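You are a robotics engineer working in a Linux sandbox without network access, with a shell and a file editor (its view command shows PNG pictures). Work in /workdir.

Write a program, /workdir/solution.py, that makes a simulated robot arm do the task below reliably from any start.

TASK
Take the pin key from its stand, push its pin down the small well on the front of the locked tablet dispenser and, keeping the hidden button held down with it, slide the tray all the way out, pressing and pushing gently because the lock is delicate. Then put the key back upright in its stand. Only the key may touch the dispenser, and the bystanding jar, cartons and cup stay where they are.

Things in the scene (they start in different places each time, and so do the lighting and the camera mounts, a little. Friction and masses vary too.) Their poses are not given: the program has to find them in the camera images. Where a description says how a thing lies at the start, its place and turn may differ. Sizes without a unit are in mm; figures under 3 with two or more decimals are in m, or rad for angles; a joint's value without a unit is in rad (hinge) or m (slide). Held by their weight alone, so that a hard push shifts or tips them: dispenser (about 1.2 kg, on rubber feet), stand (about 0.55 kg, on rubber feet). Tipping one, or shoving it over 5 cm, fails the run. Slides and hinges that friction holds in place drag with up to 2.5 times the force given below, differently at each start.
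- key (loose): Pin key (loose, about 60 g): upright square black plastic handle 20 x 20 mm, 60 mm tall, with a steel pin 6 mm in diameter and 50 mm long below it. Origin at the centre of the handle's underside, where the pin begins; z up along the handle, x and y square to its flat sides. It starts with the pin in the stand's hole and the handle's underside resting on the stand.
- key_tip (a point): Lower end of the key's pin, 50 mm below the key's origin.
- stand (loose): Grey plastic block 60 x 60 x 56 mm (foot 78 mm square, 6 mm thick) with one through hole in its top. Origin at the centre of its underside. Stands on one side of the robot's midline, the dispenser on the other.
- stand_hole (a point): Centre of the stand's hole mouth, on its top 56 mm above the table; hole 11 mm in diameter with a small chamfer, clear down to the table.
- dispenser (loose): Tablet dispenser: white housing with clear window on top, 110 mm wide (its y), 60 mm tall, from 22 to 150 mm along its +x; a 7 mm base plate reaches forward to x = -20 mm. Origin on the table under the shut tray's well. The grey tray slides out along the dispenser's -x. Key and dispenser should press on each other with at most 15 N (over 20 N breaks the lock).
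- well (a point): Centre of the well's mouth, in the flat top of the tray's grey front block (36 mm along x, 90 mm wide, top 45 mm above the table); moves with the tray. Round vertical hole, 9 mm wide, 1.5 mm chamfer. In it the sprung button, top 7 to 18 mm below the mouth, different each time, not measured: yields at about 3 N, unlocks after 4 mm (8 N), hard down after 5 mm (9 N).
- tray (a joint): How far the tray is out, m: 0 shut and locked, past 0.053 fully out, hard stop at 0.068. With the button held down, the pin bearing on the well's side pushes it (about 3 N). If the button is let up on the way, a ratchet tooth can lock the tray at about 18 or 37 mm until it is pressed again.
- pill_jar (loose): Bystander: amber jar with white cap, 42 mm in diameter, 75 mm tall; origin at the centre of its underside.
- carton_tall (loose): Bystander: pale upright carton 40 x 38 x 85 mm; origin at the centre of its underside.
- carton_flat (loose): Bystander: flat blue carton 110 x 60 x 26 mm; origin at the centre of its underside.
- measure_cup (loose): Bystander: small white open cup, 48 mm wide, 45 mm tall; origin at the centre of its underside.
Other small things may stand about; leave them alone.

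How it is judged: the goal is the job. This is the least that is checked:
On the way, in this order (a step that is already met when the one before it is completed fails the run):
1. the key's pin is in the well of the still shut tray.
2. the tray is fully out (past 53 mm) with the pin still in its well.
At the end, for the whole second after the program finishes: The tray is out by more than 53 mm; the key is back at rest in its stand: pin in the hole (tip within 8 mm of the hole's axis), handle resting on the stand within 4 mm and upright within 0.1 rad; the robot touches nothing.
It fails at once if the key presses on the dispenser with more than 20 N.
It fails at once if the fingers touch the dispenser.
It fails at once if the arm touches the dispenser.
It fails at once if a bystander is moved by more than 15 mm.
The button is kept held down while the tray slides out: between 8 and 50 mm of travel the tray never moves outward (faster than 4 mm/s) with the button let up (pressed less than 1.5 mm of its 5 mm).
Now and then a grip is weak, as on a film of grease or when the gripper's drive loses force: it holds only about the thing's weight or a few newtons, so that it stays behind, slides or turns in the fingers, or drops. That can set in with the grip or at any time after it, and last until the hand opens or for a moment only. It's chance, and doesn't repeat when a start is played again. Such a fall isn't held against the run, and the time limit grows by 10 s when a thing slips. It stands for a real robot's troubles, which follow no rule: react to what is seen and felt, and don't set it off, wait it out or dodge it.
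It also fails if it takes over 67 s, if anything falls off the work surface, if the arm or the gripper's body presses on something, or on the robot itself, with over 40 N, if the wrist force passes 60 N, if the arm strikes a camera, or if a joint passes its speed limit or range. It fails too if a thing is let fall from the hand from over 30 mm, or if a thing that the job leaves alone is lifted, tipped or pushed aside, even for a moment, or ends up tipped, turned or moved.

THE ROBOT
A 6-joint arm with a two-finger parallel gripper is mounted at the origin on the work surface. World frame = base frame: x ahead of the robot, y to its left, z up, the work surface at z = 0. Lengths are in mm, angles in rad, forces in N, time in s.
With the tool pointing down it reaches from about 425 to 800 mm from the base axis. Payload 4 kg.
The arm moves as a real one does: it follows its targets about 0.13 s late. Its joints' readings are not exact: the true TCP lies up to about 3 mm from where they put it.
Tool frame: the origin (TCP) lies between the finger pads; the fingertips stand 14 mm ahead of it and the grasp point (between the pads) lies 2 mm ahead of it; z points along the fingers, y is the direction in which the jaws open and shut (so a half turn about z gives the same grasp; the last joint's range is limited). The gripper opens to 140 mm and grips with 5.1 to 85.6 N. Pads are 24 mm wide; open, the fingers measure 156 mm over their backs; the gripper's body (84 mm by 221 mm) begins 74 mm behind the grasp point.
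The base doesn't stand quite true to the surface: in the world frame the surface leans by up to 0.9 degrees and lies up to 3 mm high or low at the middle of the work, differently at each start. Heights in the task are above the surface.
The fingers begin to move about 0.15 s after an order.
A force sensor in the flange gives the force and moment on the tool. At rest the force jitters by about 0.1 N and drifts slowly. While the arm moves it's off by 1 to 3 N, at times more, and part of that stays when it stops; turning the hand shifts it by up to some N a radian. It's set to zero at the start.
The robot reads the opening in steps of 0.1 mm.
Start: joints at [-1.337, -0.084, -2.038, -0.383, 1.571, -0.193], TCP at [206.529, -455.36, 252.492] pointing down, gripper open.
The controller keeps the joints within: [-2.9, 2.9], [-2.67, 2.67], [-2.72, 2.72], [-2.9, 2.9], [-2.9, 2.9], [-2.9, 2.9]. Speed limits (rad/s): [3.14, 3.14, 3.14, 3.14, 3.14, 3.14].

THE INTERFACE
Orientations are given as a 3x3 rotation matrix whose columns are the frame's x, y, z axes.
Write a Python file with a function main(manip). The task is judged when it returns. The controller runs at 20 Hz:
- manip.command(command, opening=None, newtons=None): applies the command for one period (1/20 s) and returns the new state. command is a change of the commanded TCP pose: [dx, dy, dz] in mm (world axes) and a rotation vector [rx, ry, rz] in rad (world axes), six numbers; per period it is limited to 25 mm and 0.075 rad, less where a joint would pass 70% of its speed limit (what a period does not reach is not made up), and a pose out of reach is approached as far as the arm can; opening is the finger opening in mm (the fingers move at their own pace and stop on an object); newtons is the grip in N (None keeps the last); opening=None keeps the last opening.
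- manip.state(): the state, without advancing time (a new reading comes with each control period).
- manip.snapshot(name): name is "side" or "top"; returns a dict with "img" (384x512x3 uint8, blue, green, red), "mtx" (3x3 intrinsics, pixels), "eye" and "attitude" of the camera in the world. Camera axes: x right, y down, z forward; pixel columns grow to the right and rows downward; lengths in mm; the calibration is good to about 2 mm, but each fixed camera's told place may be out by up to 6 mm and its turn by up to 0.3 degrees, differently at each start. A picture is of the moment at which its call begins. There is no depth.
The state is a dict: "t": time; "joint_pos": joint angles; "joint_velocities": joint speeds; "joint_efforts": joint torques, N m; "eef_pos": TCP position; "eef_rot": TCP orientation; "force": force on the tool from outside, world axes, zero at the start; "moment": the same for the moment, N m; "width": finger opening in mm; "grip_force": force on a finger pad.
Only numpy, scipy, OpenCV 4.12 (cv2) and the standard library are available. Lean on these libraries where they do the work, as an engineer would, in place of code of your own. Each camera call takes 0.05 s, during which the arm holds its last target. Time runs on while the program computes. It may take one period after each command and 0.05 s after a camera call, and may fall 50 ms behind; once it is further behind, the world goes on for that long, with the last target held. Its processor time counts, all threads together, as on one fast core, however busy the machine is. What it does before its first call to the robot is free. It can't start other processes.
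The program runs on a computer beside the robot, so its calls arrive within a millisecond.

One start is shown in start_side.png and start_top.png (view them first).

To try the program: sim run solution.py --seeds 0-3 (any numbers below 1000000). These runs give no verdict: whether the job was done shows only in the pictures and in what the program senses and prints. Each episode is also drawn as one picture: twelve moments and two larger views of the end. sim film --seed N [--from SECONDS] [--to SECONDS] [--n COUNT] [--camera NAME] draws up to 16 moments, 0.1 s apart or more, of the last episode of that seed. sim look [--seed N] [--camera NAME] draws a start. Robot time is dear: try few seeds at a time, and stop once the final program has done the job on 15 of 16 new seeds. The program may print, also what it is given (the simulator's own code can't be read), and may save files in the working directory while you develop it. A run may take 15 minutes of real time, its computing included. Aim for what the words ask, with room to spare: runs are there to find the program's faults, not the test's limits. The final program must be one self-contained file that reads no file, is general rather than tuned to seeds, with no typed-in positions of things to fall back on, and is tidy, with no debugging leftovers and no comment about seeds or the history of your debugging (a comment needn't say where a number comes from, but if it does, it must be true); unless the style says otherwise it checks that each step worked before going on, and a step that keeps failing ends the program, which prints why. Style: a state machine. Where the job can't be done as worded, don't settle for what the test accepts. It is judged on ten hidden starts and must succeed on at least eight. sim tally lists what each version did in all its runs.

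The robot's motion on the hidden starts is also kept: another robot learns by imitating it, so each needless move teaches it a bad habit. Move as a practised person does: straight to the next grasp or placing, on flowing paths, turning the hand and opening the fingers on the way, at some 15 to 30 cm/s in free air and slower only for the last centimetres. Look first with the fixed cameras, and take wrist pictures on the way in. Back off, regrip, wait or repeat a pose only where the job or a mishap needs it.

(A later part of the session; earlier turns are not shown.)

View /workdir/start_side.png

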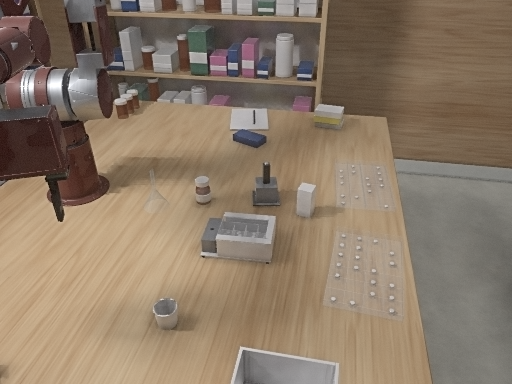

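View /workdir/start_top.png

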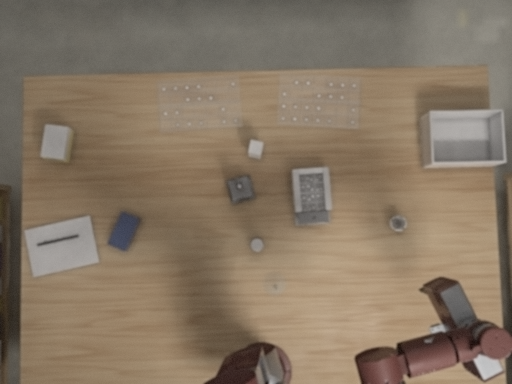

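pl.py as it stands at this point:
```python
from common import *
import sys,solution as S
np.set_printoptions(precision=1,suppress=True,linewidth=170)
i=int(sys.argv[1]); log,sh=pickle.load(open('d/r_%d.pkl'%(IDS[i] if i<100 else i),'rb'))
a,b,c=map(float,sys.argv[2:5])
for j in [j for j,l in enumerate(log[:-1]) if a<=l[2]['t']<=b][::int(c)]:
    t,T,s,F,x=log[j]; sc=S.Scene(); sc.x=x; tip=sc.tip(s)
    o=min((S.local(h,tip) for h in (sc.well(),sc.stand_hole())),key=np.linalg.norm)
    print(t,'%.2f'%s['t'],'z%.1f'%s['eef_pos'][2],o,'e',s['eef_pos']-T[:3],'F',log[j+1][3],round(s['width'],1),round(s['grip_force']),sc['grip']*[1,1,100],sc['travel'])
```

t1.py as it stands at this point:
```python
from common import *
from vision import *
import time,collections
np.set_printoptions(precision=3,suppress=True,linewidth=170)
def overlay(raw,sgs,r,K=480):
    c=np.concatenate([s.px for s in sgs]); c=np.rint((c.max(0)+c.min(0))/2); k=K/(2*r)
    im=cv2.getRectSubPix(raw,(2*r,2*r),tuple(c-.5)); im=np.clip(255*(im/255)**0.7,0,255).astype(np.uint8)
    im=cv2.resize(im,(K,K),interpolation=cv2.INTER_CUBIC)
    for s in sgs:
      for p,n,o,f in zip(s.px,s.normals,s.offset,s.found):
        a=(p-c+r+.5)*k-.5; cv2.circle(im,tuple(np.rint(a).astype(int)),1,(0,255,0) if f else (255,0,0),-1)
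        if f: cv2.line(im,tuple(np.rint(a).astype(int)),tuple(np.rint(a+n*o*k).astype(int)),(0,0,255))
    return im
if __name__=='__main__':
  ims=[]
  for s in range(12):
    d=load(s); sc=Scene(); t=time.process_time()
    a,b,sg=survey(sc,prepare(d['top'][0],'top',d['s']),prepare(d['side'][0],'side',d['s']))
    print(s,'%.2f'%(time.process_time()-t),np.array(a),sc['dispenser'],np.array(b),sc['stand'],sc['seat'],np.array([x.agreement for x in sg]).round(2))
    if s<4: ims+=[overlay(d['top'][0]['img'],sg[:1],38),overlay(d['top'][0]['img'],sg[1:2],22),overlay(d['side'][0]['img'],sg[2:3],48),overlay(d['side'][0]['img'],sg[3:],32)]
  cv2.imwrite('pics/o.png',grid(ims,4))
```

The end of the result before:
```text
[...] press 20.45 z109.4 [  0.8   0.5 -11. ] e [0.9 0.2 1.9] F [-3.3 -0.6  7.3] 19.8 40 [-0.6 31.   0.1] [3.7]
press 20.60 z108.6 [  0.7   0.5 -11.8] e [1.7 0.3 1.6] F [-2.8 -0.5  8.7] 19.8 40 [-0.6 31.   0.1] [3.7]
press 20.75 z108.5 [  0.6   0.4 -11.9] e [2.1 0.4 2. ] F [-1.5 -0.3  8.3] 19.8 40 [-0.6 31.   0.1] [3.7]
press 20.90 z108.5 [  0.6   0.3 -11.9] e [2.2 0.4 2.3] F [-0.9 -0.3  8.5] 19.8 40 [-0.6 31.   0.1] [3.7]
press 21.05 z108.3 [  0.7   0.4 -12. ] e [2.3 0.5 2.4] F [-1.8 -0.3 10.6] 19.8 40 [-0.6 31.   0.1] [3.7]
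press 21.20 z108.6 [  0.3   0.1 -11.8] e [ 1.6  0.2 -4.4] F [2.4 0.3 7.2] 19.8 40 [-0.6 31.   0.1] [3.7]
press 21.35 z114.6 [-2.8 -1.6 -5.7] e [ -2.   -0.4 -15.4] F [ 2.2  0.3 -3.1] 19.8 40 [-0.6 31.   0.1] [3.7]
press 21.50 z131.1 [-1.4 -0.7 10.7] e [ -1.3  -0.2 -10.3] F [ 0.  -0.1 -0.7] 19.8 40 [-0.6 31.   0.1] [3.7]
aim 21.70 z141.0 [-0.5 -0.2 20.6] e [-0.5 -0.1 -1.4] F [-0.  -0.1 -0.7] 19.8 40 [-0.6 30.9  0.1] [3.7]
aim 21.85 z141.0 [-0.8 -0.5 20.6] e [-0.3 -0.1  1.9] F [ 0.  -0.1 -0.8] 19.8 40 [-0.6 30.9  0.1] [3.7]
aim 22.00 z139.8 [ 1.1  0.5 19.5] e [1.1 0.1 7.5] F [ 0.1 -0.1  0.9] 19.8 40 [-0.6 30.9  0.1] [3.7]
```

```bash
cd /workdir; export OMP_NUM_THREADS=1 OPENBLAS_NUM_THREADS=1; cat > wd.py <<'E'
import pickle,glob,numpy as np
for f in sorted(glob.glob('d/r_*.pkl')):
    log,sh=pickle.load(open(f,'rb'))
    o=[];last=None
    for l in log:
        w=round(l[2]['width'],1)
        if l[2]['grip_force']>20 and (last is None or abs(w-last)>0.15): o.append('%s@%.1f:%.1f(Fz%.1f)'%(l[0],l[2]['t'],w,l[3][2])); last=w
    print(f[4:11],' '.join(o[:12]))
E
python3 wd.py
```

```text
1439660 grasp@3.9:22.8(Fz2.2) carry@4.5:19.8(Fz-1.8)
1442461 grasp@4.5:20.3(Fz0.0) slide@15.5:20.1(Fz6.8) carry@18.7:19.9(Fz-3.5)
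1448422 grasp@5.0:19.8(Fz1.0) regrip@65.0:19.6(Fz0.4)
1449178 grasp@3.2:22.6(Fz-0.1)
1451432 grasp@4.4:22.4(Fz0.2) regrip@12.6:21.1(Fz-0.7)
1454188 grasp@3.6:21.6(Fz0.3)
1454785 grasp@3.4:23.0(Fz1.7) slide@16.5:22.7(Fz10.1)
1454873 grasp@4.9:19.9(Fz0.3)
1459397 grasp@4.6:20.5(Fz0.8) slide@16.6:20.3(Fz7.6) carry@19.9:19.8(Fz-3.5)
1460391 grasp@4.3:20.1(Fz0.7) carry@20.4:19.9(Fz-3.5)
1460611 grasp@3.0:19.8(Fz0.6)
1462675 grasp@3.5:19.9(Fz0.7)
1463088 grasp@4.1:23.3(Fz-0.3)
1463364 grasp@4.9:21.1(Fz-0.1)
1465316 grasp@3.4:20.4(Fz-0.1) press@7.5:20.6(Fz3.7) regrip@8.3:20.0(Fz0.2) slide@10.8:19.8(Fz7.7)
1465538 grasp@3.8:20.3(Fz0.4) slide@15.7:20.1(Fz7.0) slide@15.7:19.8(Fz6.9)
1465629 grasp@4.7:23.1(Fz0.8)
1470661 grasp@3.0:19.8(Fz0.2)
```

```bash
cd /workdir; export OMP_NUM_THREADS=1 OPENBLAS_NUM_THREADS=1; python3 pl.py 1465538 15.3 16.2 1 | cut -c1-120; python3 pl.py 1442461 15.2 15.9 1 | cut -c1-120;  python3 pl.py 1465316 10.5 11.1 1 | cut -c1-120; python3 pl.py 1439660 3.7 4.8 1 | cut -c1-120; python3 pl.py 12 9 22 2 | cut -c1-140 | head -70
```

```text
slide 15.30 z122.0 [ -0.8   0.7 -14.4] e [ 3.7 -1.   1. ] F [ 2.6 -0.7  7.8] 20.3 40 [-0.4 39.   0.1] [0.]
slide 15.35 z121.9 [ -1.2   0.7 -14.4] e [ 3.8 -1.   1. ] F [ 3.  -0.7  7.9] 20.3 40 [-0.4 39.   0.1] [0.]
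slide 15.40 z122.0 [ -1.3   0.8 -14.4] e [ 4.  -1.   1.2] F [ 4.2 -0.6  7.2] 20.3 40 [-0.4 39.   0.1] [0.]
slide 15.45 z122.2 [ -1.4   0.9 -14.2] e [ 4.4 -1.2  1.4] F [ 5.  -0.5  7.4] 20.2 40 [-0.4 39.   0.1] [0.]
slide 15.50 z122.3 [ -1.6   0.9 -14.1] e [ 4.8 -1.3  1.6] F [ 6.  -0.5  6.4] 20.2 40 [-0.4 39.   0.1] [0.]
slide 15.55 z122.5 [ -1.7   1.  -13.9] e [ 5.2 -1.5  1.9] F [ 6.5 -0.6  6.3] 20.2 40 [-0.4 39.   0.1] [0.1]
slide 15.60 z122.5 [ -2.    1.1 -13.9] e [ 5.5 -1.7  2.1] F [ 6.5 -0.6  7. ] 20.2 40 [-0.4 39.   0.1] [0.3]
slide 15.65 z122.5 [ -2.    1.2 -13.8] e [ 5.9 -1.8  2.3] F [ 6.6 -0.7  6.9] 20.1 40 [-0.4 39.   0.1] [0.8]
slide 15.70 z122.4 [ -2.1   0.5 -14. ] e [ 6.1 -2.5  2.3] F [ 6.2 -2.8  8. ] 19.8 40 [-0.4 39.   0.1] [1.4]
slide 15.75 z122.5 [ -2.1   0.4 -13.9] e [ 6.7 -2.6  2.4] F [ 6.5 -1.8  7.8] 19.8 40 [-0.4 39.   0.1] [1.9]
slide 15.80 z122.4 [ -2.4   0.5 -14. ] e [ 7.  -2.7  2.5] F [ 6.2 -2.1  8.1] 19.8 40 [-0.4 39.   0.1] [2.5]
slide 15.85 z122.4 [ -2.5   0.5 -14. ] e [ 7.2 -2.7  2.6] F [ 6.1 -2.2  8.8] 19.8 40 [-0.4 39.   0.1] [3.4]
slide 15.90 z122.4 [ -2.5   0.5 -14. ] e [ 7.4 -2.7  2.6] F [ 6.2 -2.2  8.7] 19.8 40 [-0.4 39.   0.1] [4.4]
slide 15.95 z122.4 [ -2.7   0.5 -14. ] e [ 7.5 -2.7  2.7] F [ 6.1 -2.2  8. ] 19.8 40 [-0.4 39.   0.1] [5.4]
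slide 16.00 z122.4 [ -2.7   0.6 -14. ] e [ 7.5 -2.7  2.8] F [ 6.  -2.2  8.5] 19.8 40 [-0.4 39.   0.1] [6.6]
slide 16.05 z122.4 [ -2.7   0.6 -14. ] e [ 7.6 -2.7  2.8] F [ 6.1 -2.2  8.4] 19.8 40 [-0.4 39.   0.1] [7.8]
slide 16.10 z122.4 [ -2.7   0.6 -14. ] e [ 7.6 -2.7  2.9] F [ 6.1 -2.1  8.8] 19.8 40 [-0.4 39.   0.1] [9.]
slide 16.15 z122.4 [ -2.7   0.6 -14.1] e [ 7.7 -2.7  2.9] F [ 6.  -2.2  9.5] 19.8 40 [-0.4 39.   0.1] [10.2]
slide 16.20 z122.3 [ -2.7   0.6 -14.1] e [ 7.7 -2.6  2.9] F [ 6.1 -2.1  8.6] 19.8 40 [-0.4 39.   0.1] [11.4]
slide 15.24 z115.3 [ -0.5   1.1 -18.2] e [ 3.5 -0.   2.5] F [ 2.6 -0.6  7.7] 20.3 40 [ 0.8 37.7 -0.3] [-0.]
slide 15.29 z115.3 [ -0.8   1.1 -18.2] e [ 3.6 -0.   2.6] F [ 2.4 -0.5  8.2] 20.3 40 [ 0.8 37.7 -0.3] [-0.]
slide 15.34 z115.3 [ -1.1   1.1 -18.2] e [ 3.6 -0.1  2.6] F [ 2.7 -0.6  8.2] 20.3 40 [ 0.8 37.7 -0.3] [-0.]
slide 15.39 z115.3 [ -1.3   1.2 -18.2] e [ 3.8 -0.   2.7] F [ 3.7 -0.6  7.7] 20.3 40 [ 0.8 37.7 -0.3] [-0.]
slide 15.44 z115.4 [ -1.5   1.4 -18.2] e [4.2 0.  2.8] F [ 4.7 -0.7  6.5] 20.3 40 [ 0.8 37.7 -0.3] [-0.]
slide 15.49 z115.5 [ -1.6   1.5 -18.1] e [4.6 0.1 3. ] F [ 5.5 -0.5  6.8] 20.2 40 [ 0.8 37.7 -0.3] [-0.]
slide 15.54 z115.6 [ -1.8   1.7 -18. ] e [5.1 0.1 3.2] F [ 6.2 -0.7  6.1] 20.1 40 [ 0.8 37.7 -0.3] [0.1]
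slide 15.59 z115.6 [ -2.    1.7 -18. ] e [ 5.3 -0.   3.4] F [ 6.2 -0.7  6.5] 20.1 40 [ 0.8 37.7 -0.3] [0.4]
slide 15.64 z115.6 [ -2.1   1.7 -18. ] e [ 5.6 -0.1  3.5] F [ 6.2 -0.7  6.7] 20.1 40 [ 0.8 37.7 -0.3] [0.9]
slide 15.69 z115.5 [ -2.2   1.7 -18. ] e [ 5.9 -0.2  3.6] F [ 6.1 -0.7  6.7] 20.1 40 [ 0.8 37.7 -0.3] [1.5]
slide 15.74 z115.5 [ -2.2   1.7 -18. ] e [ 6.3 -0.3  3.8] F [ 6.2 -0.7  7. ] 20.1 40 [ 0.8 37.7 -0.3] [2.2]
slide 15.79 z115.5 [ -2.3   1.7 -18. ] e [ 6.6 -0.4  3.9] F [ 6.1 -0.7  7.4] 20.1 40 [ 0.8 37.7 -0.3] [2.9]
slide 15.84 z115.5 [ -2.4   1.8 -18. ] e [ 6.9 -0.4  4. ] F [ 6.1 -0.7  8.1] 20.1 40 [ 0.8 37.7 -0.3] [3.7]
slide 15.89 z115.5 [ -2.5   1.8 -18.1] e [ 7.1 -0.5  4.1] F [ 6.1 -0.7  8.1] 20.1 40 [ 0.8 37.7 -0.3] [4.7]
slide 10.50 z111.4 [ -1.4   0.3 -15.7] e [ 5.  -0.9  3.5] F [ 3.3 -1.   7.6] 20.1 40 [ 0.8 37.9 -0.1] [0.1]
slide 10.55 z111.5 [ -1.5   0.2 -15.6] e [ 5.4 -1.1  3.7] F [ 4.1 -1.2  7.2] 20.1 40 [ 0.8 37.9 -0.1] [0.1]
slide 10.60 z111.6 [ -1.7   0.1 -15.5] e [ 5.8 -1.4  3.9] F [ 4.7 -1.4  6.8] 20.1 40 [ 0.8 37.9 -0.1] [0.1]
slide 10.65 z111.6 [ -1.9   0.1 -15.5] e [ 6.1 -1.5  4. ] F [ 4.6 -1.4  7.3] 20.1 40 [ 0.8 37.9 -0.1] [0.3]
slide 10.70 z111.5 [ -2.    0.1 -15.5] e [ 6.4 -1.6  4.1] F [ 4.5 -1.5  7.7] 20.1 40 [ 0.8 37.9 -0.1] [0.7]
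slide 10.75 z111.0 [ -2.5  -0.3 -16.1] e [ 6.3 -1.9  3.6] F [ 6.1 -1.4  4.4] 19.8 40 [ 0.8 37.9 -0.1] [1.2]
regrip 10.80 z110.8 [ -2.4  -0.3 -16.2] e [ 4.9 -1.4  3.2] F [ 5.6 -1.5  4.7] 19.8 40 [ 0.8 37.9 -0.1] [2.2]
regrip 10.85 z110.8 [ -2.9  -0.3 -16.2] e [ 1.8 -0.5  1.7] F [ 6.1 -1.6  3.8] 19.8 40 [ 0.8 37.9 -0.1] [2.2]
regrip 10.90 z110.9 [ -2.9  -0.3 -16.2] e [-0.7  0.3  0.2] F [ 6.  -1.3  2.4] 19.8 40 [ 0.8 37.9 -0.1] [2.2]
regrip 10.95 z110.9 [ -2.8  -0.3 -16.2] e [-0.9  0.4 -0.1] F [ 1.  -0.4  2.3] 19.8 40 [ 0.8 37.9 -0.1] [2.2]
regrip 11.05 z110.9 [ -2.6  -0.2 -16.3] e [-0.1  0.3 -0. ] F [-0.1 -0.3  2.6] 19.8 40 [ 0.6 37.8 -0.2] [2.2]
regrip 11.10 z110.9 [ -1.2  -0.2 -16.3] e [-0.   0.3 -0. ] F [-0.4 -0.3  2.4] 19.8 40 [ 0.4 38.2 -0.3] [3.5]
grasp 3.70 z97.5 [  2.5   1.2 -11.5] e [1.3 0.6 0.5] F [-0.1 -0.4  0.8] 47.2 0 [0. 0. 0.] [-0.]
grasp 3.75 z97.4 [  2.2   1.  -11.6] e [1.1 0.3 0.4] F [-0.2 -0.4  0.1] 38.2 0 [0. 0. 0.] [-0.]
grasp 3.80 z97.2 [  1.9   0.7 -11.8] e [ 0.9 -0.   0.2] F [-1.8 -0.2  2.2] 27.8 1 [0. 0. 0.] [-0.]
grasp 3.85 z97.0 [  1.7   0.7 -12. ] e [ 0.7 -0.1 -0. ] F [ 0.6 -0.8  1.1] 22.8 40 [0. 0. 0.] [-0.]
grasp 3.90 z97.0 [  1.6   0.7 -12. ] e [ 0.7 -0.1  0. ] F [ 0.2 -0.5  0.5] 22.8 40 [0. 0. 0.] [-0.]
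carry 3.95 z97.0 [  1.7   0.9 -50. ] e [ 0.7 -0.1 -0.1] F [ 0.4 -0.4  0.7] 22.8 40 [-0.1 38.  -0.1] [-0.]
carry 4.00 z97.0 [  1.6   0.9 -50. ] e [ 0.6 -0.1 -0.9] F [ 0.5 -0.4  0.8] 22.8 40 [-0.1 38.  -0.1] [-0.]
carry 4.05 z97.1 [  1.4   1.  -50. ] e [ 0.3 -0.  -2.9] F [ 0.2 -0.4  0.3] 22.8 40 [-0.1 38.  -0.1] [-0.]
carry 4.10 z97.2 [  0.6   1.3 -49.8] e [-0.3  0.1 -6.4] F [-0.1 -0.4 -0.5] 22.8 40 [-0.1 38.  -0.1] [-0.]
carry 4.15 z98.1 [ -0.4   1.7 -49. ] e [ -1.2   0.3 -11.2] F [-0.1 -0.3 -1.2] 22.8 40 [-0.1 38.  -0.1] [-0.]
carry 4.20 z100.8 [ -1.    1.9 -46.3] e [ -1.7   0.5 -16.1] F [ 1.3 -0.8 -2.5] 22.8 40 [-0.1 38.  -0.1] [-0.]
carry 4.25 z105.9 [ -0.9   1.8 -41.1] e [ -1.6   0.4 -20.2] F [ 0.4 -0.6 -1.5] 22.8 40 [-0.1 38.  -0.1] [-0.]
carry 4.30 z113.0 [ -0.6   1.7 -34. ] e [ -1.3   0.4 -23.8] F [-0.1 -0.4 -1.2] 22.8 40 [-0.1 38.  -0.1] [-0.]
carry 4.35 z121.6 [ -0.4   1.7 -25.4] e [ -1.2   0.5 -26.7] F [-0.1 -0.4 -2.3] 22.8 40 [-0.1 38.  -0.1] [-0.]
carry 4.40 z131.6 [ -0.3   1.6 -15.5] e [ -1.1   0.4 -28.2] F [-0.2 -0.4 -1.2] 22.8 40 [-0.1 38.  -0.1] [-0.]
carry 4.45 z142.7 [ 0.1  1.5 -4.4] e [ -0.8   0.4 -28.1] F [-0.1 -0.4 -1.8] 22.8 40 [-0.1 38.  -0.1] [-0.]
carry 4.50 z154.3 [0.5 1.3 7.3] e [ -0.4   0.2 -26.3] F [-0.1 -0.4 -1. ] 19.8 40 [-0.1 38.  -0.1] [-0.]
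carry 4.55 z165.8 [ 1.   1.1 18.7] e [  0.   -0.7 -23.1] F [-0.1 -0.4 -0.9] 19.8 40 [-0.1 38.  -0.1] [-0.]
carry 4.60 z176.3 [ 1.4  1.  29.3] e [  0.3  -2.9 -18.9] F [-0.1 -0.4  0.3] 19.8 40 [-0.1 38.  -0.1] [-0.]
carry 4.65 z185.4 [ 1.7  1.2 38.3] e [  0.4  -6.7 -14.2] F [-0.2 -0.6  0.1] 19.8 40 [-0.1 38.  -0.1] [-0.]
carry 4.70 z192.7 [ 2.1  2.6 45.6] e [  0.4 -11.5  -9.5] F [-0.1 -0.8  1.1] 19.8 40 [-0.1 38.  -0.1] [-0.]
carry 4.75 z197.9 [ 2.7  5.9 50.9] e [  0.5 -16.6  -5.3] F [-0.1 -0.8  1.3] 19.8 40 [-0.1 38.  -0.1] [-0.]
carry 4.80 z201.3 [ 3.5 11.2 54.2] e [  0.6 -21.9  -2.3] F [-0.1 -0.9  0.1] 19.8 40 [-0.1 38.  -0.1] [-0.]
Traceback (most recent call last):
  File "/workdir/pl.py", line 4, in <module>
    i=int(sys.argv[1]); log,sh=pickle.load(open('d/r_%d.pkl'%(IDS[i] if i<100 else i),'rb'))
                                                              ~~~^^^
IndexError: list index out of range
```

```bash
cd /workdir; export OMP_NUM_THREADS=1 OPENBLAS_NUM_THREADS=1; python3 pl.py 1451432 10.5 30 3 | cut -c1-130 | head -120
```

```text
slide 10.50 z120.6 [ -1.9   1.1 -15. ] e [ 5.6 -1.5  3.8] F [ 6.5 -0.6  8.3] 22.3 40 [ 1.2 39.   0.3] [0.9]
slide 10.65 z120.4 [ -2.3   1.3 -15.2] e [ 6.5 -1.7  3.9] F [ 6.6 -0.6  8.6] 22.3 40 [ 1.2 39.   0.3] [2.5]
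slide 10.80 z120.4 [ -2.6   1.4 -15.2] e [ 7.1 -2.   3.9] F [ 6.6 -0.7  8.9] 22.3 40 [ 1.2 39.   0.3] [5.1]
slide 10.95 z120.3 [ -2.7   1.5 -15.3] e [ 7.2 -2.1  4. ] F [ 6.5 -0.8  9. ] 22.3 40 [ 1.2 39.   0.3] [8.6]
slide 11.10 z120.3 [ -2.8   1.6 -15.3] e [ 7.2 -2.1  4. ] F [ 6.5 -1.   8.3] 22.3 40 [ 1.2 39.   0.3] [12.3]
slide 11.25 z120.2 [ -2.7   1.6 -15.4] e [ 7.2 -2.1  4. ] F [ 6.5 -1.   8.4] 22.3 40 [ 1.2 39.   0.3] [16.]
slide 11.40 z120.1 [ -2.7   1.7 -15.4] e [ 7.3 -2.2  4. ] F [ 6.5 -1.1  8.6] 22.3 40 [ 1.2 39.   0.3] [19.7]
slide 11.55 z120.1 [ -2.8   1.8 -15.5] e [ 7.3 -2.2  4. ] F [ 6.5 -1.2  8.7] 22.3 40 [ 1.2 39.   0.3] [23.5]
slide 11.70 z120.0 [ -2.8   1.8 -15.5] e [ 7.2 -2.2  3.9] F [ 6.5 -1.3  8. ] 22.3 40 [ 1.2 39.   0.3] [27.3]
slide 11.85 z120.0 [ -2.8   1.9 -15.6] e [ 7.2 -2.1  3.9] F [ 5.3 -0.2  8.5] 22.3 23 [ 1.2 39.   0.3] [31.1]
regrip 12.00 z116.5 [ -8.4   2.5 -19. ] e [-4.9  1.6 -3.1] F [ 2.8 -1.4 -0.2] 22.7 5 [ 1.2 39.   0.3] [32.4]
regrip 12.20 z119.9 [-2.6  4.1 -6.3] e [-0.6 -0.3 -0.1] F [ 0.1  0.  -0.5] 22.6 0 [-0.4 30.1 -1.4] [32.2]
regrip 12.35 z119.5 [-2.8  4.5 -6.6] e [-0.6  0.1 -0.5] F [-0.1  0.1 -1. ] 26.7 0 [-0.4 30.1 -1.4] [32.2]
regrip 12.50 z119.7 [-2.5  4.5 -6.4] e [-0.3  0.1 -0.3] F [-0.1  0.1 -0.7] 25.4 0 [-0.4 30.1 -1.4] [32.2]
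press 12.65 z119.8 [-1.3  0.7 -5. ] e [0.  0.  0.8] F [-0.3 -0.  -0.7] 21.1 38 [ 0.6 29.5  0.9] [32.6]
press 12.80 z119.1 [-0.6  0.5 -5.7] e [ 0.6 -0.3  2.3] F [-0.8  0.5  1.7] 21.1 38 [ 0.6 29.5  0.9] [32.6]
press 12.95 z117.6 [ 0.   0.3 -7.2] e [ 1.3 -0.7  2.4] F [-1.8  1.4  6.4] 21.1 37 [ 0.6 29.5  0.9] [32.6]
press 13.10 z116.7 [ 0.1  0.3 -8.1] e [ 1.8 -1.   2.1] F [-2.3  1.8  9.1] 21.1 37 [ 0.6 29.5  0.9] [32.6]
press 13.25 z116.6 [ 0.1  0.4 -8.2] e [ 1.9 -1.   1.2] F [-2.2  1.9 10.6] 21.1 37 [ 0.6 29.5  0.9] [32.6]
press 13.40 z117.8 [-0.9  1.1 -7. ] e [ 0.6  0.3 -7.6] F [ 1.6 -0.5  4.2] 21.1 38 [ 0.6 29.5  0.9] [32.6]
press 13.55 z126.8 [-2.8  1.6  2. ] e [ -1.5   1.8 -13.7] F [ 0.1 -0.1 -1.6] 21.1 38 [ 0.6 29.5  0.9] [32.6]
press 13.70 z140.8 [-0.6  1.  16. ] e [-0.3  1.1 -5.9] F [-0.   0.  -0.6] 21.1 38 [ 0.6 29.5  0.9] [32.6]
aim 13.90 z145.6 [-0.5  0.7 20.8] e [-0.2  0.   0.1] F [-0.1 -0.  -1.2] 21.1 38 [ 0.6 29.5  0.9] [32.6]
aim 14.05 z145.7 [-0.3  0.4 20.9] e [-0.1 -0.1  4. ] F [-0.2  0.  -0.8] 21.1 38 [ 0.6 29.5  0.9] [32.6]
aim 14.20 z142.1 [ 1.1 -0.5 17.3] e [ 0.8 -0.7  7.3] F [ 0.  -0.  -0.9] 21.1 38 [ 0.6 29.5  0.9] [32.6]
enter 14.35 z135.0 [-0.1 -0.3 10.2] e [-0.1 -0.4  3. ] F [-0.1  0.  -0.4] 21.1 38 [ 0.6 29.5  0.9] [32.6]
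enter 14.50 z133.1 [ 0.5 -0.6  8.2] e [ 0.3 -0.9  2.5] F [0.  0.  0.1] 21.1 38 [ 0.6 29.5  0.9] [32.6]
enter 14.65 z131.9 [ 0.6 -0.6  7.1] e [ 0.5 -1.2  2.6] F [-0.1 -0.   0. ] 21.1 38 [ 0.6 29.5  0.9] [32.6]
enter 14.80 z130.8 [ 0.6 -0.6  6. ] e [ 0.6 -1.4  2.9] F [-1.   0.6  3. ] 21.1 37 [ 0.6 29.5  0.9] [32.6]
search 14.95 z130.2 [ 0.7 -0.4  5.3] e [ 1.  -1.4  2.1] F [-1.5  1.   4.2] 21.1 37 [ 0.6 29.5  0.9] [32.6]
search 15.10 z129.0 [-0.7  0.4  4.1] e [ 0.1 -0.6  1.7] F [-0.1  0.1 -0.1] 21.1 38 [ 0.6 29.5  0.9] [32.6]
search 15.25 z128.3 [-0.5  0.3  3.5] e [ 0.2 -0.7  2.4] F [-0.   0.  -0.6] 21.1 38 [ 0.6 29.5  0.9] [32.6]
press 15.40 z126.9 [-0.4  0.  -4.1] e [ 0.  -0.   1.3] F [-0.1  0.  -0.6] 21.1 38 [ 0.7 35.8  1. ] [32.7]
press 15.55 z125.2 [-0.3 -0.  -5.9] e [ 0.1 -0.   1.8] F [-0.1 -0.   0.5] 21.1 38 [ 0.7 35.8  1. ] [32.7]
press 15.70 z122.9 [-0.3  0.  -8.2] e [ 0.1 -0.   1.8] F [ 0.  -0.   0.1] 21.1 38 [ 0.7 35.8  1. ] [32.7]
press 15.85 z120.7 [ -0.3   0.  -10.4] e [ 0.1 -0.   1.8] F [-0.1  0.  -0.4] 21.1 38 [ 0.7 35.8  1. ] [32.7]
press 16.00 z118.9 [  0.3  -0.2 -12.1] e [ 0.5 -0.3  2.3] F [-1.   0.8  3.8] 21.1 37 [ 0.7 35.8  1. ] [32.7]
press 16.15 z117.5 [  0.6  -0.3 -13.6] e [ 1.2 -0.7  1.8] F [-2.4  1.8  8.3] 21.1 37 [ 0.7 35.8  1. ] [32.7]
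press 16.30 z117.0 [  0.5  -0.2 -14.1] e [ 1.6 -1.   1.7] F [-2.1  1.7  8.9] 21.1 37 [ 0.7 35.8  1. ] [32.7]
press 16.45 z116.8 [  0.3  -0.1 -14.2] e [ 1.8 -1.2  2. ] F [-1.3  1.3  8.8] 21.1 38 [ 0.7 35.8  1. ] [32.7]
press 16.60 z116.7 [  0.2   0.1 -14.3] e [ 1.9 -1.2  2.4] F [-1.1  1.2  9.1] 21.1 38 [ 0.7 35.8  1. ] [32.7]
slide 16.75 z116.7 [  0.2   0.2 -14.4] e [ 2.3 -1.4  2.4] F [-1.2  1.3 10.1] 21.1 38 [ 0.7 35.8  1. ] [32.7]
slide 16.90 z116.6 [  0.    0.4 -14.5] e [ 3.  -1.6  2.1] F [-0.3  0.8 11.5] 21.1 38 [ 0.7 35.8  1. ] [32.7]
slide 17.05 z116.8 [ -0.7   0.7 -14.2] e [ 3.3 -1.4  2.3] F [ 1.8 -0.5  8.1] 21.1 38 [ 0.7 35.8  1. ] [32.7]
slide 17.20 z117.0 [ -1.4   0.9 -14.1] e [ 3.7 -1.2  2.8] F [ 2.2 -0.8  7.7] 21.1 38 [ 0.7 35.8  1. ] [32.7]
slide 17.35 z117.0 [ -1.7   0.9 -14.1] e [ 4.  -1.3  3.1] F [ 3.3 -1.2  7.7] 21.1 38 [ 0.7 35.8  1. ] [33.]
slide 17.50 z117.0 [ -1.7   0.7 -14.1] e [ 4.3 -1.4  3.4] F [ 3.9 -1.5  7.9] 21.2 38 [ 0.7 35.8  1. ] [33.6]
slide 17.65 z117.1 [ -1.7   0.5 -14. ] e [ 5.1 -1.6  3.9] F [ 5.2 -2.   8. ] 21.2 39 [ 0.7 35.8  1. ] [34.1]
slide 17.80 z117.1 [ -2.    0.3 -14. ] e [ 6.2 -1.8  4.3] F [ 6.1 -2.2  8.1] 21.2 39 [ 0.7 35.8  1. ] [34.8]
slide 17.95 z117.0 [ -2.3   0.2 -14. ] e [ 7.2 -2.1  4.6] F [ 6.3 -2.   9.5] 21.2 39 [ 0.7 35.8  1. ] [36.5]
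slide 18.10 z116.9 [ -2.6   0.1 -14.1] e [ 7.9 -2.2  4.6] F [ 6.4 -1.7  9.3] 21.2 39 [ 0.7 35.8  1. ] [39.2]
slide 18.25 z116.9 [ -2.7   0.  -14.2] e [ 8.  -2.3  4.7] F [ 6.4 -1.7  9.9] 21.2 39 [ 0.7 35.8  1. ] [42.7]
slide 18.40 z116.8 [ -2.7  -0.  -14.2] e [ 8.  -2.3  4.7] F [ 6.3 -1.5  9.9] 21.2 39 [ 0.7 35.8  1. ] [46.4]
slide 18.55 z116.8 [ -2.7  -0.1 -14.2] e [ 8.  -2.3  4.7] F [ 6.4 -1.5  9.8] 21.2 39 [ 0.7 35.8  1. ] [50.1]
slide 18.70 z116.7 [ -2.7  -0.1 -14.3] e [ 8.  -2.3  4.7] F [ 6.3 -1.5 10.2] 21.2 39 [ 0.7 35.8  1. ] [53.8]
slide 18.85 z116.7 [ -2.8  -0.1 -14.3] e [ 7.7 -2.2  4.6] F [ 6.4 -1.6  9.7] 21.2 39 [ 0.7 35.8  1. ] [57.6]
slide 19.00 z116.6 [ -2.3  -0.1 -14.3] e [ 6.2 -1.9  4.6] F [ 6.2 -1.4  9.5] 21.2 39 [ 0.7 35.8  1. ] [61.1]
carry 19.20 z116.7 [ -4.7   0.  -14.1] e [ 0.1 -0.1  0.4] F [ 5.9 -1.6  8.2] 21.2 39 [ 0.7 35.8  1. ] [59.9]
carry 19.35 z118.5 [ -3.9  -0.  -12.2] e [ 1.  -0.4 -4.8] F [ 1.8 -0.4  5. ] 21.1 38 [ 0.7 35.8  1. ] [59.9]
carry 19.50 z126.7 [-5.8  1.1 -4. ] e [  0.3   0.4 -18.2] F [ 4.7 -1.7 -3. ] 21.2 38 [ 0.7 35.8  1. ] [59.9]
carry 19.65 z148.4 [-8.1  1.4 17.6] e [ -1.    1.  -25.7] F [-0.3  0.2 -0.9] 21.1 38 [ 0.7 35.8  1. ] [59.9]
carry 19.80 z177.3 [-6.4  0.8 46.5] e [ -1.7  -1.2 -17.3] F [-0.2 -0.  -0.7] 21.1 38 [ 0.7 35.8  1. ] [59.9]
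carry 19.95 z195.1 [-2.9  4.3 64.4] e [-9.8 -7.3 -5.1] F [-0.3 -0.1  0.2] 21.1 38 [ 0.7 35.8  1. ] [59.9]
carry 20.10 z199.5 [ 8.4 18.7 68.8] e [-19.7 -15.7  -0.8] F [-0.3 -0.2  0.4] 21.1 38 [ 0.7 35.8  1. ] [59.9]
carry 20.25 z198.8 [27.1 45.  68.1] e [-23.9 -21.   -1.5] F [-0.1 -0.   0.9] 21.1 38 [ 0.7 35.8  1. ] [59.9]
carry 20.40 z198.4 [48.2 77.6 67.8] e [-23.7 -24.1  -1.8] F [ 0.  -0.  -0.2] 21.1 38 [ 0.7 35.8  1. ] [59.9]
carry 20.55 z198.1 [ 68.  113.5  67.6] e [-22.9 -27.   -2.1] F [ 0.  -0.1 -0.4] 21.1 38 [ 0.7 35.8  1. ] [59.9]
carry 20.70 z197.8 [ -35.4 -170.8   56.4] e [-21.7 -30.   -2.5] F [ 0.   0.1 -0.9] 21.1 38 [ 0.7 35.8  1. ] [59.9]
carry 20.85 z197.9 [ -21.7 -127.8   56.6] e [-19.8 -33.1  -2.4] F [ 0.1  0.  -0.6] 21.1 38 [ 0.7 35.8  1. ] [59.9]
carry 21.00 z197.3 [-11.6 -82.1  56.2] e [-17.4 -34.3  -2.6] F [0.  0.  0.4] 21.1 38 [ 0.7 35.8  1. ] [59.9]
carry 21.15 z196.0 [ -4.8 -38.   55. ] e [-10.9 -24.2   2.4] F [0.1 0.5 0.6] 21.1 38 [ 0.7 35.8  1. ] [59.9]
carry 21.30 z187.0 [-2.8 -9.6 46.2] e [-4.8 -8.   8.2] F [0.2 0.5 0.7] 21.1 38 [ 0.7 35.8  1. ] [59.9]
aim 21.55 z169.9 [-0.6 -1.7 28. ] e [-0.7 -0.5  3.7] F [ 0.   0.1 -0.5] 21.1 38 [ 0.6 35.8  0.9] [59.9]
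aim 21.70 z166.3 [ 0.2 -1.4 24.4] e [ 0.5 -0.2  3.2] F [-0.1 -0.  -0.3] 21.1 38 [ 0.6 35.8  0.9] [59.9]
aim 21.85 z163.1 [ 1.6 -0.5 21.3] e [ 1.3 -0.5  8.5] F [ 0.  -0.1  1.2] 21.1 38 [ 0.6 35.8  0.9] [59.9]
enter 22.00 z153.7 [ 0.4  0.  11.8] e [ 0.2 -0.1  4.2] F [-0.  -0.  -0.5] 21.1 38 [ 0.6 35.8  0.9] [59.9]
enter 22.15 z149.9 [0.7 0.6 8. ] e [0.7 0.4 1.8] F [-0.1  0.  -0.7] 21.1 38 [ 0.6 35.8  0.9] [59.9]
enter 22.30 z149.1 [1.1 0.7 7.2] e [1.4 0.6 2.3] F [-0.  -0.  -0.7] 21.1 38 [ 0.6 35.8  0.9] [59.9]
enter 22.45 z147.5 [0.4 0.5 5.7] e [1.2 0.7 2.2] F [-0.1  0.  -0.6] 21.1 38 [ 0.6 35.8  0.9] [59.9]
enter 22.60 z146.1 [-0.   0.4  4.2] e [0.9 0.9 2.1] F [-0.1  0.  -1. ] 21.1 38 [ 0.6 35.8  0.9] [59.9]
enter 22.75 z144.7 [-0.2  0.3  2.8] e [0.8 1.  2. ] F [-0.1  0.1 -1. ] 21.1 38 [ 0.6 35.8  0.9] [59.9]
enter 22.90 z143.3 [-0.  -0.1  1.5] e [0.8 0.8 2. ] F [-0.   0.  -0.9] 21.1 38 [ 0.6 35.8  0.9] [59.9]
enter 23.05 z142.0 [ 0.1 -0.2  0.2] e [0.9 0.5 2.1] F [-0.1  0.1 -0.1] 21.1 38 [ 0.6 35.8  0.9] [59.9]
enter 23.20 z140.4 [-0.1 -0.3 -1.4] e [0.7 0.5 1.8] F [-0.8  0.1 -0.4] 21.1 38 [ 0.6 35.8  0.9] [59.9]
enter 23.35 z139.2 [-0.1 -0.2 -2.7] e [0.9 0.5 1.9] F [-1.   0.2  0.3] 21.1 38 [ 0.6 35.8  0.9] [59.9]
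enter 23.50 z137.9 [-0.2 -0.3 -4. ] e [0.9 0.4 2. ] F [-0.8  0.1 -0.4] 21.1 38 [ 0.6 35.8  0.9] [59.9]
enter 23.65 z136.6 [-0.3 -0.4 -5.3] e [0.9 0.4 2. ] F [-0.7  0.  -1.1] 21.1 38 [ 0.6 35.8  0.9] [59.9]
seat 23.80 z135.2 [-0.3 -0.1 -6.6] e [ 0.1 -0.   1. ] F [-0.6 -0.  -0.9] 21.1 38 [ 0.5 35.8  0.8] [59.9]
seat 23.95 z133.9 [-0.4 -0.2 -8. ] e [ 0.1 -0.   1. ] F [-0.6 -0.1 -0.8] 21.1 38 [ 0.5 35.8  0.8] [59.9]
seat 24.10 z132.5 [-0.4 -0.2 -9.3] e [ 0.  -0.   1.1] F [-0.6 -0.1 -1.1] 21.1 38 [ 0.5 35.8  0.8] [59.9]
seat 24.25 z131.2 [ -0.5  -0.2 -10.7] e [ 0. -0.  1.] F [-0.5 -0.2 -0.6] 21.1 38 [ 0.5 35.8  0.8] [59.9]
seat 24.40 z129.8 [ -0.5  -0.3 -12. ] e [ 0.  -0.   1.1] F [-0.5 -0.2 -0.5] 21.1 38 [ 0.5 35.8  0.8] [59.9]
seat 24.55 z128.1 [ -0.2  -0.2 -13.8] e [0.3 0.  5.1] F [-1.1 -0.5  0.8] 21.1 38 [ 0.5 35.8  0.8] [59.9]
seat 24.75 z117.3 [ -0.8  -1.  -24.8] e [-0.2 -0.5  1. ] F [-0.5 -1.5  0.7] 21.1 38 [ 0.5 35.8  0.7] [59.9]
seat 24.90 z116.5 [ -2.2  -1.6 -25.5] e [-1.9 -0.6 -7.6] F [-0.4 -1.3 -3.1] 21.1 38 [ 0.5 35.8  0.7] [59.9]
search 25.05 z123.5 [  0.2  -0.3 -18.5] e [0.4 0.1 0.7] F [-1.7 -0.8 -0.9] 21.1 38 [ 0.5 35.8  0.7] [59.9]
search 25.20 z123.3 [  0.1  -0.3 -18.7] e [0.7 0.3 2. ] F [-1.7 -0.7 -0.4] 21.1 38 [ 0.5 35.8  0.7] [59.9]
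search 25.35 z121.9 [ -0.2  -0.5 -20.1] e [0.7 0.4 1.9] F [-1.  -0.8 -0.6] 21.1 38 [ 0.5 35.8  0.7] [59.9]
search 25.50 z120.0 [ -0.7  -0.9 -22. ] e [0.3 0.3 1.4] F [-0.7 -0.9  0. ] 21.1 38 [ 0.5 35.8  0.7] [59.9]
search 25.65 z118.5 [ -0.9  -1.2 -23.5] e [0.2 0.3 1.2] F [-0.5 -0.9  0.5] 21.1 38 [ 0.5 35.8  0.7] [59.9]
search 25.80 z117.1 [ -1.   -1.4 -24.9] e [0.1 0.2 1.1] F [-0.4 -1.   0.5] 21.1 38 [ 0.5 35.8  0.7] [59.9]
search 25.95 z115.7 [ -1.1  -1.7 -26.3] e [0.1 0.2 1.1] F [-0.4 -1.   0.3] 21.1 38 [ 0.5 35.8  0.7] [59.9]
search 26.10 z114.4 [ -1.1  -1.9 -27.6] e [0.1 0.2 1.1] F [-0.5 -1.   0.4] 21.1 38 [ 0.5 35.8  0.7] [59.9]
seat 26.25 z113.1 [-1.  -0.4 -4.4] e [0.1 0.2 1.1] F [-0.7 -1.   1.3] 21.1 38 [-0.6 11.3 -0.2] [59.9]
seat 26.40 z111.9 [-1.  -0.6 -5.6] e [0.2 0.2 1.2] F [-0.9 -0.9  1.6] 21.1 38 [-0.6 11.3 -0.2] [59.9]
seat 26.60 z110.3 [-1.  -0.9 -7.3] e [0.2 0.  0.4] F [-0.9 -1.   2.9] 21.1 38 [-0.6 11.3 -0.2] [59.9]
seat 26.75 z110.1 [-1.1 -1.  -7.5] e [-0.2 -0.2 -1. ] F [-0.6 -1.1  2.8] 21.1 38 [-0.6 11.3 -0.2] [59.9]
search 26.90 z110.1 [-1.3 -1.2 -7.5] e [-0.4 -0.1 -0.9] F [ 0.6 -1.3  1.6] 21.1 38 [-0.6 11.3 -0.2] [59.9]
search 27.05 z110.1 [-1.4 -1.2 -7.5] e [-0.5  0.2 -0.6] F [ 0.5 -1.3  1.1] 21.1 38 [-0.6 11.3 -0.2] [59.9]
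search 27.20 z110.1 [-1.3 -1.3 -7.4] e [-0.5  0.3  0.5] F [ 0.1 -1.   0.6] 21.1 38 [-0.6 11.3 -0.2] [59.9]
search 27.35 z109.9 [-0.7 -1.1 -7.7] e [0.1 0.6 1.2] F [-2.3 -0.4  2.6] 21.1 38 [-0.6 11.3 -0.2] [59.9]
search 27.50 z109.4 [-0.4 -1.1 -8.2] e [1.  0.5 1. ] F [-2.8 -0.2  4.3] 21.1 38 [-0.6 11.3 -0.2] [59.9]
search 27.65 z108.7 [-1.  -1.7 -8.8] e [0.8 0.2 0.1] F [-0.2 -0.4  2.3] 21.1 38 [-0.6 11.3 -0.2] [59.9]
search 27.80 z108.1 [-1.6 -2.1 -9.5] e [ 0.1  0.  -0.4] F [ 0.9 -0.5  1.8] 21.1 38 [-0.6 11.3 -0.2] [59.9]
search 27.95 z108.1 [-1.6 -2.1 -9.5] e [-0.2  0.1 -0.2] F [ 0.9 -0.4  1.4] 21.1 38 [-0.6 11.3 -0.2] [59.9]
search 28.10 z108.1 [-1.6 -2.2 -9.5] e [-0.7 -1.   0.1] F [ 0.8 -0.4  1.5] 21.1 38 [-0.6 11.3 -0.2] [59.9]
search 28.25 z108.0 [-1.3 -1.6 -9.5] e [-0.5 -1.6  0.1] F [-1.3 -1.1  3.1] 21.1 38 [-0.6 11.3 -0.2] [59.9]
search 28.40 z108.0 [-1.  -0.6 -9.5] e [ 0.2 -1.1  0.1] F [-2.4 -1.8  3.8] 21.1 38 [-0.6 11.3 -0.2] [59.9]
search 28.55 z108.1 [-1.1 -0.3 -9.5] e [ 0.7 -0.7  0.2] F [-2.  -2.1  4.3] 21.1 38 [-0.6 11.3 -0.2] [59.9]
search 28.70 z108.0 [-1.3 -0.4 -9.6] e [ 0.7 -1.  -0. ] F [-1.  -2.6  5.4] 21.1 38 [-0.6 11.3 -0.2] [59.9]
```

```bash
cd /workdir; export OMP_NUM_THREADS=1 OPENBLAS_NUM_THREADS=1; python3 - <<'E'
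import pickle,cv2,numpy as np,solution as S
log,sh=pickle.load(open('d/r_1451432.pkl','rb'))
ims=[]
for tag,n,st,r,x,c in sh:
    if n!='side': continue
    sc=S.Scene(); sc.x=x
    p=sc.project(dict(r,name=n),st['eef_pos']-[0,0,30])
    im=cv2.getRectSubPix(r['img'],(70,90),tuple(map(float,p))); im=cv2.resize(im,None,fx=5,fy=5,interpolation=cv2.INTER_CUBIC)
    cv2.putText(im,'%s %.1f'%(tag,st['t']),(5,20),0,.7,(0,0,255),2); ims.append(im)
ims=ims[2:10]
while len(ims)%4: ims.append(ims[0]*0)
cv2.imwrite('pics/o.png',np.vstack([np.hstack(ims[i:i+4]) for i in range(0,len(ims),4)]))
print(sh[0][3]['eye'],sh[1][3]['eye'],sc['stand'],sc['dispenser'])
E
```

View /workdir/pics/o.png

```text
[ 422.05379591   19.95413458 1451.43264101] [ 720.04408018 -927.87468677  711.67907555] [ 5.85951321e+02  1.10982412e+02 -2.83096782e-01] [ 4.44065914e+02 -1.85787045e+02 -2.27605412e-01]
```

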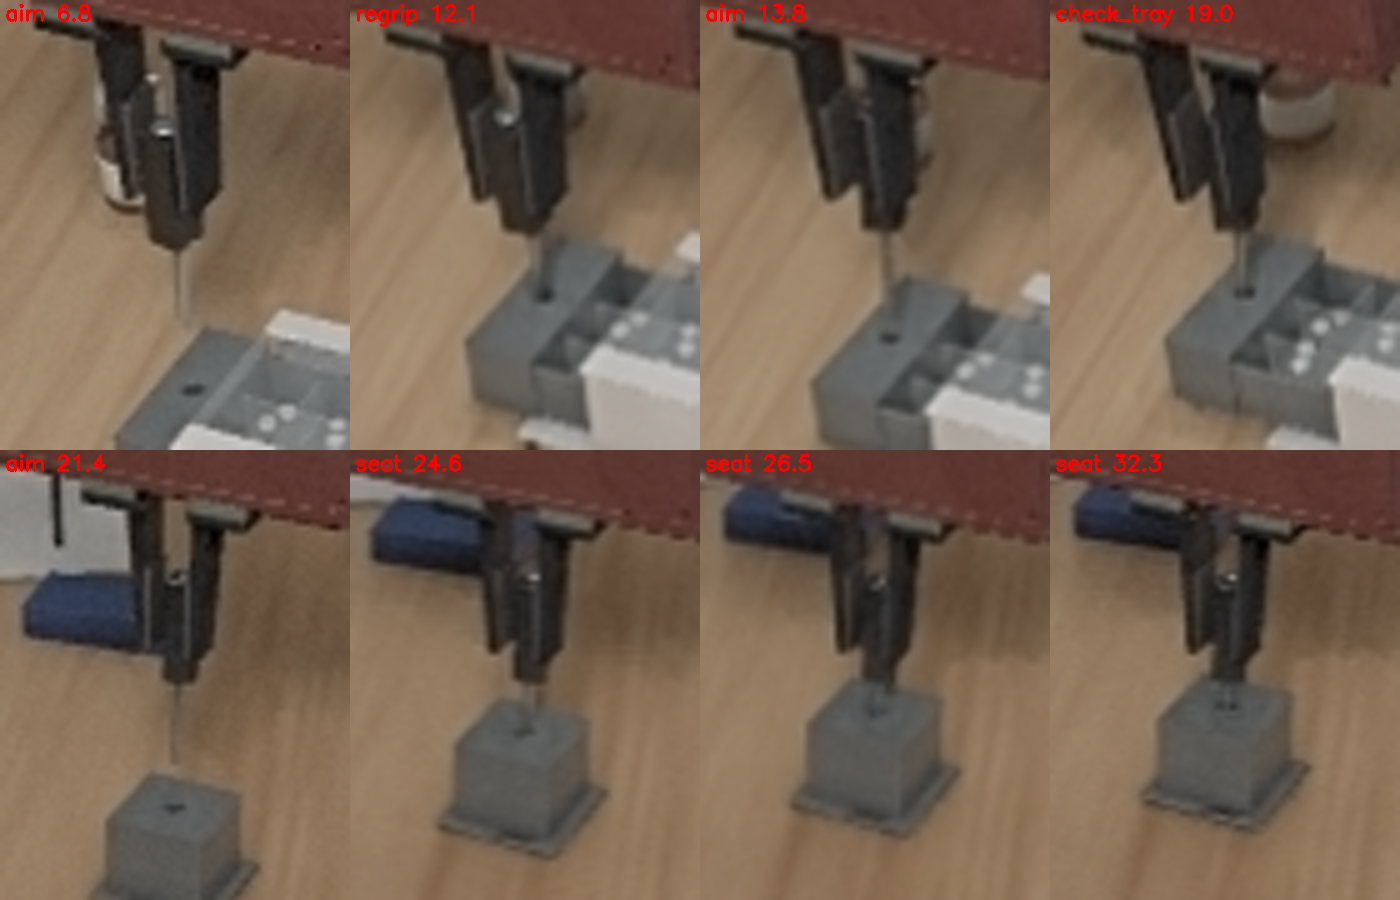

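```bash
cd /workdir; export OMP_NUM_THREADS=1 OPENBLAS_NUM_THREADS=1; python3 pl.py 1451432 12.0 12.7 1 | cut -c1-130; python3 pl.py 1465316 7.9 8.4 1 | cut -c1-130;python3 - <<'E'
import pickle
log,sh=pickle.load(open('d/r_1454873.pkl','rb'))
print([(round(l[2]['width'],1),round(l[2]['grip_force'])) for l in log if l[0]=='release'][:10])
print([(round(l[2]['width'],1),round(l[2]['grip_force'])) for l in log if l[0]=='grasp'][:10])
E
```

```text
regrip 12.00 z116.5 [ -8.4   2.5 -19. ] e [-4.9  1.6 -3.1] F [ 2.8 -1.4 -0.2] 22.7 5 [ 1.2 39.   0.3] [32.4]
regrip 12.05 z116.8 [ -7.9   2.3 -18.7] e [-4.9  1.3 -3.2] F [ 0.   0.2 -0.7] 22.6 2 [ 1.2 39.   0.3] [32.4]
regrip 12.15 z119.3 [ -4.2   1.6 -16.2] e [-1.4 -0.  -0.7] F [ 0.1 -0.1  0.5] 22.6 0 [ 1.1 39.   0.3] [32.4]
regrip 12.20 z119.9 [-2.6  4.1 -6.3] e [-0.6 -0.3 -0.1] F [ 0.1  0.  -0.5] 22.6 0 [-0.4 30.1 -1.4] [32.2]
regrip 12.25 z119.8 [-2.6  4.3 -6.4] e [-0.5 -0.1 -0.2] F [ 0.   0.1 -0.9] 22.6 0 [-0.4 30.1 -1.4] [32.2]
regrip 12.30 z119.5 [-2.8  4.4 -6.6] e [-0.6  0.  -0.4] F [-0.1  0.1 -1.1] 22.6 0 [-0.4 30.1 -1.4] [32.2]
regrip 12.35 z119.5 [-2.8  4.5 -6.6] e [-0.6  0.1 -0.5] F [-0.1  0.1 -1. ] 26.7 0 [-0.4 30.1 -1.4] [32.2]
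regrip 12.40 z119.6 [-2.6  4.5 -6.5] e [-0.4  0.1 -0.4] F [-0.   0.1 -0.7] 29.1 0 [-0.4 30.1 -1.4] [32.2]
regrip 12.45 z119.7 [-2.5  4.5 -6.4] e [-0.3  0.1 -0.3] F [-0.   0.1 -0.8] 29.9 0 [-0.4 30.1 -1.4] [32.2]
regrip 12.50 z119.7 [-2.5  4.5 -6.4] e [-0.3  0.1 -0.3] F [-0.1  0.1 -0.7] 25.4 0 [-0.4 30.1 -1.4] [32.2]
regrip 12.55 z119.8 [-2.5  4.5 -6.4] e [-0.3  0.  -0.2] F [-0.4 -0.2 -0.7] 21.1 38 [-0.4 30.1 -1.4] [32.2]
regrip 12.60 z119.8 [-2.4  4.5 -6.4] e [-0.3 -0.  -0.2] F [-0.3 -0.  -0.6] 21.1 38 [-0.4 30.1 -1.4] [32.2]
press 12.65 z119.8 [-1.3  0.7 -5. ] e [0.  0.  0.8] F [-0.3 -0.  -0.7] 21.1 38 [ 0.6 29.5  0.9] [32.6]
press 12.70 z119.7 [-1.3  0.7 -5.2] e [0.1 0.  1.4] F [-0.3  0.  -0.4] 21.1 38 [ 0.6 29.5  0.9] [32.6]
regrip 7.95 z117.1 [ 0.7  0.  -9.8] e [-0.2 -0.2 -0.7] F [ 0.3 -0.1  2.9] 20.9 15 [ 1.1 37.5  0. ] [-0.]
regrip 8.00 z117.2 [ 1.1 -0.2 -9.8] e [-0.2 -0.2 -0.5] F [ 0.4 -0.1  3.2] 20.9 15 [ 0.9 37.9 -0. ] [0.2]
regrip 8.05 z117.3 [ 1.1 -0.2 -9.8] e [-0.3 -0.2 -0.4] F [ 0.4 -0.1  2.6] 20.9 15 [ 0.9 37.9 -0. ] [0.2]
regrip 8.10 z117.3 [ 1.1 -0.2 -9.7] e [-0.3 -0.2 -0.4] F [ 0.3 -0.1  2.9] 20.9 15 [ 0.9 37.9 -0. ] [0.2]
regrip 8.15 z116.9 [  0.5  -0.4 -10.2] e [-0.7 -0.2 -0.9] F [ 0.  -0.  -0.2] 24.9 0 [ 0.9 37.9 -0. ] [0.2]
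regrip 8.20 z116.4 [ -0.   -0.6 -10.6] e [-1.2 -0.2 -1.3] F [-0.2 -0.  -0.9] 27.2 0 [ 0.9 37.9 -0. ] [0.2]
regrip 8.25 z116.9 [  0.5  -0.4 -10.2] e [-0.7 -0.2 -0.9] F [ 0.1 -0.   0.2] 28.0 0 [ 0.9 37.9 -0. ] [0.2]
regrip 8.30 z116.9 [  0.5  -0.4 -10.2] e [-0.7 -0.2 -0.8] F [0.  0.  0.2] 23.4 0 [ 0.9 37.9 -0. ] [0.2]
regrip 8.35 z116.8 [  0.3  -0.4 -10.3] e [-0.9 -0.1 -0.9] F [-0.2  0.2 -0.3] 20.0 40 [ 0.9 37.9 -0. ] [0.2]
regrip 8.40 z116.8 [  0.4  -0.4 -10.2] e [-0.8 -0.2 -0.9] F [ 0.   0.  -0.8] 20.0 40 [ 0.9 37.9 -0. ] [0.2]
[(19.9, 40), (19.9, 40), (19.9, 40), (24.7, 0), (33.6, 0), (43.8, 0), (49.1, 0), (51.0, 0), (51.7, 0), (51.9, 0)]
[(52.0, 0), (52.0, 0), (52.0, 0), (47.2, 0), (38.2, 0), (27.8, 0), (19.9, 39), (19.9, 39)]
```

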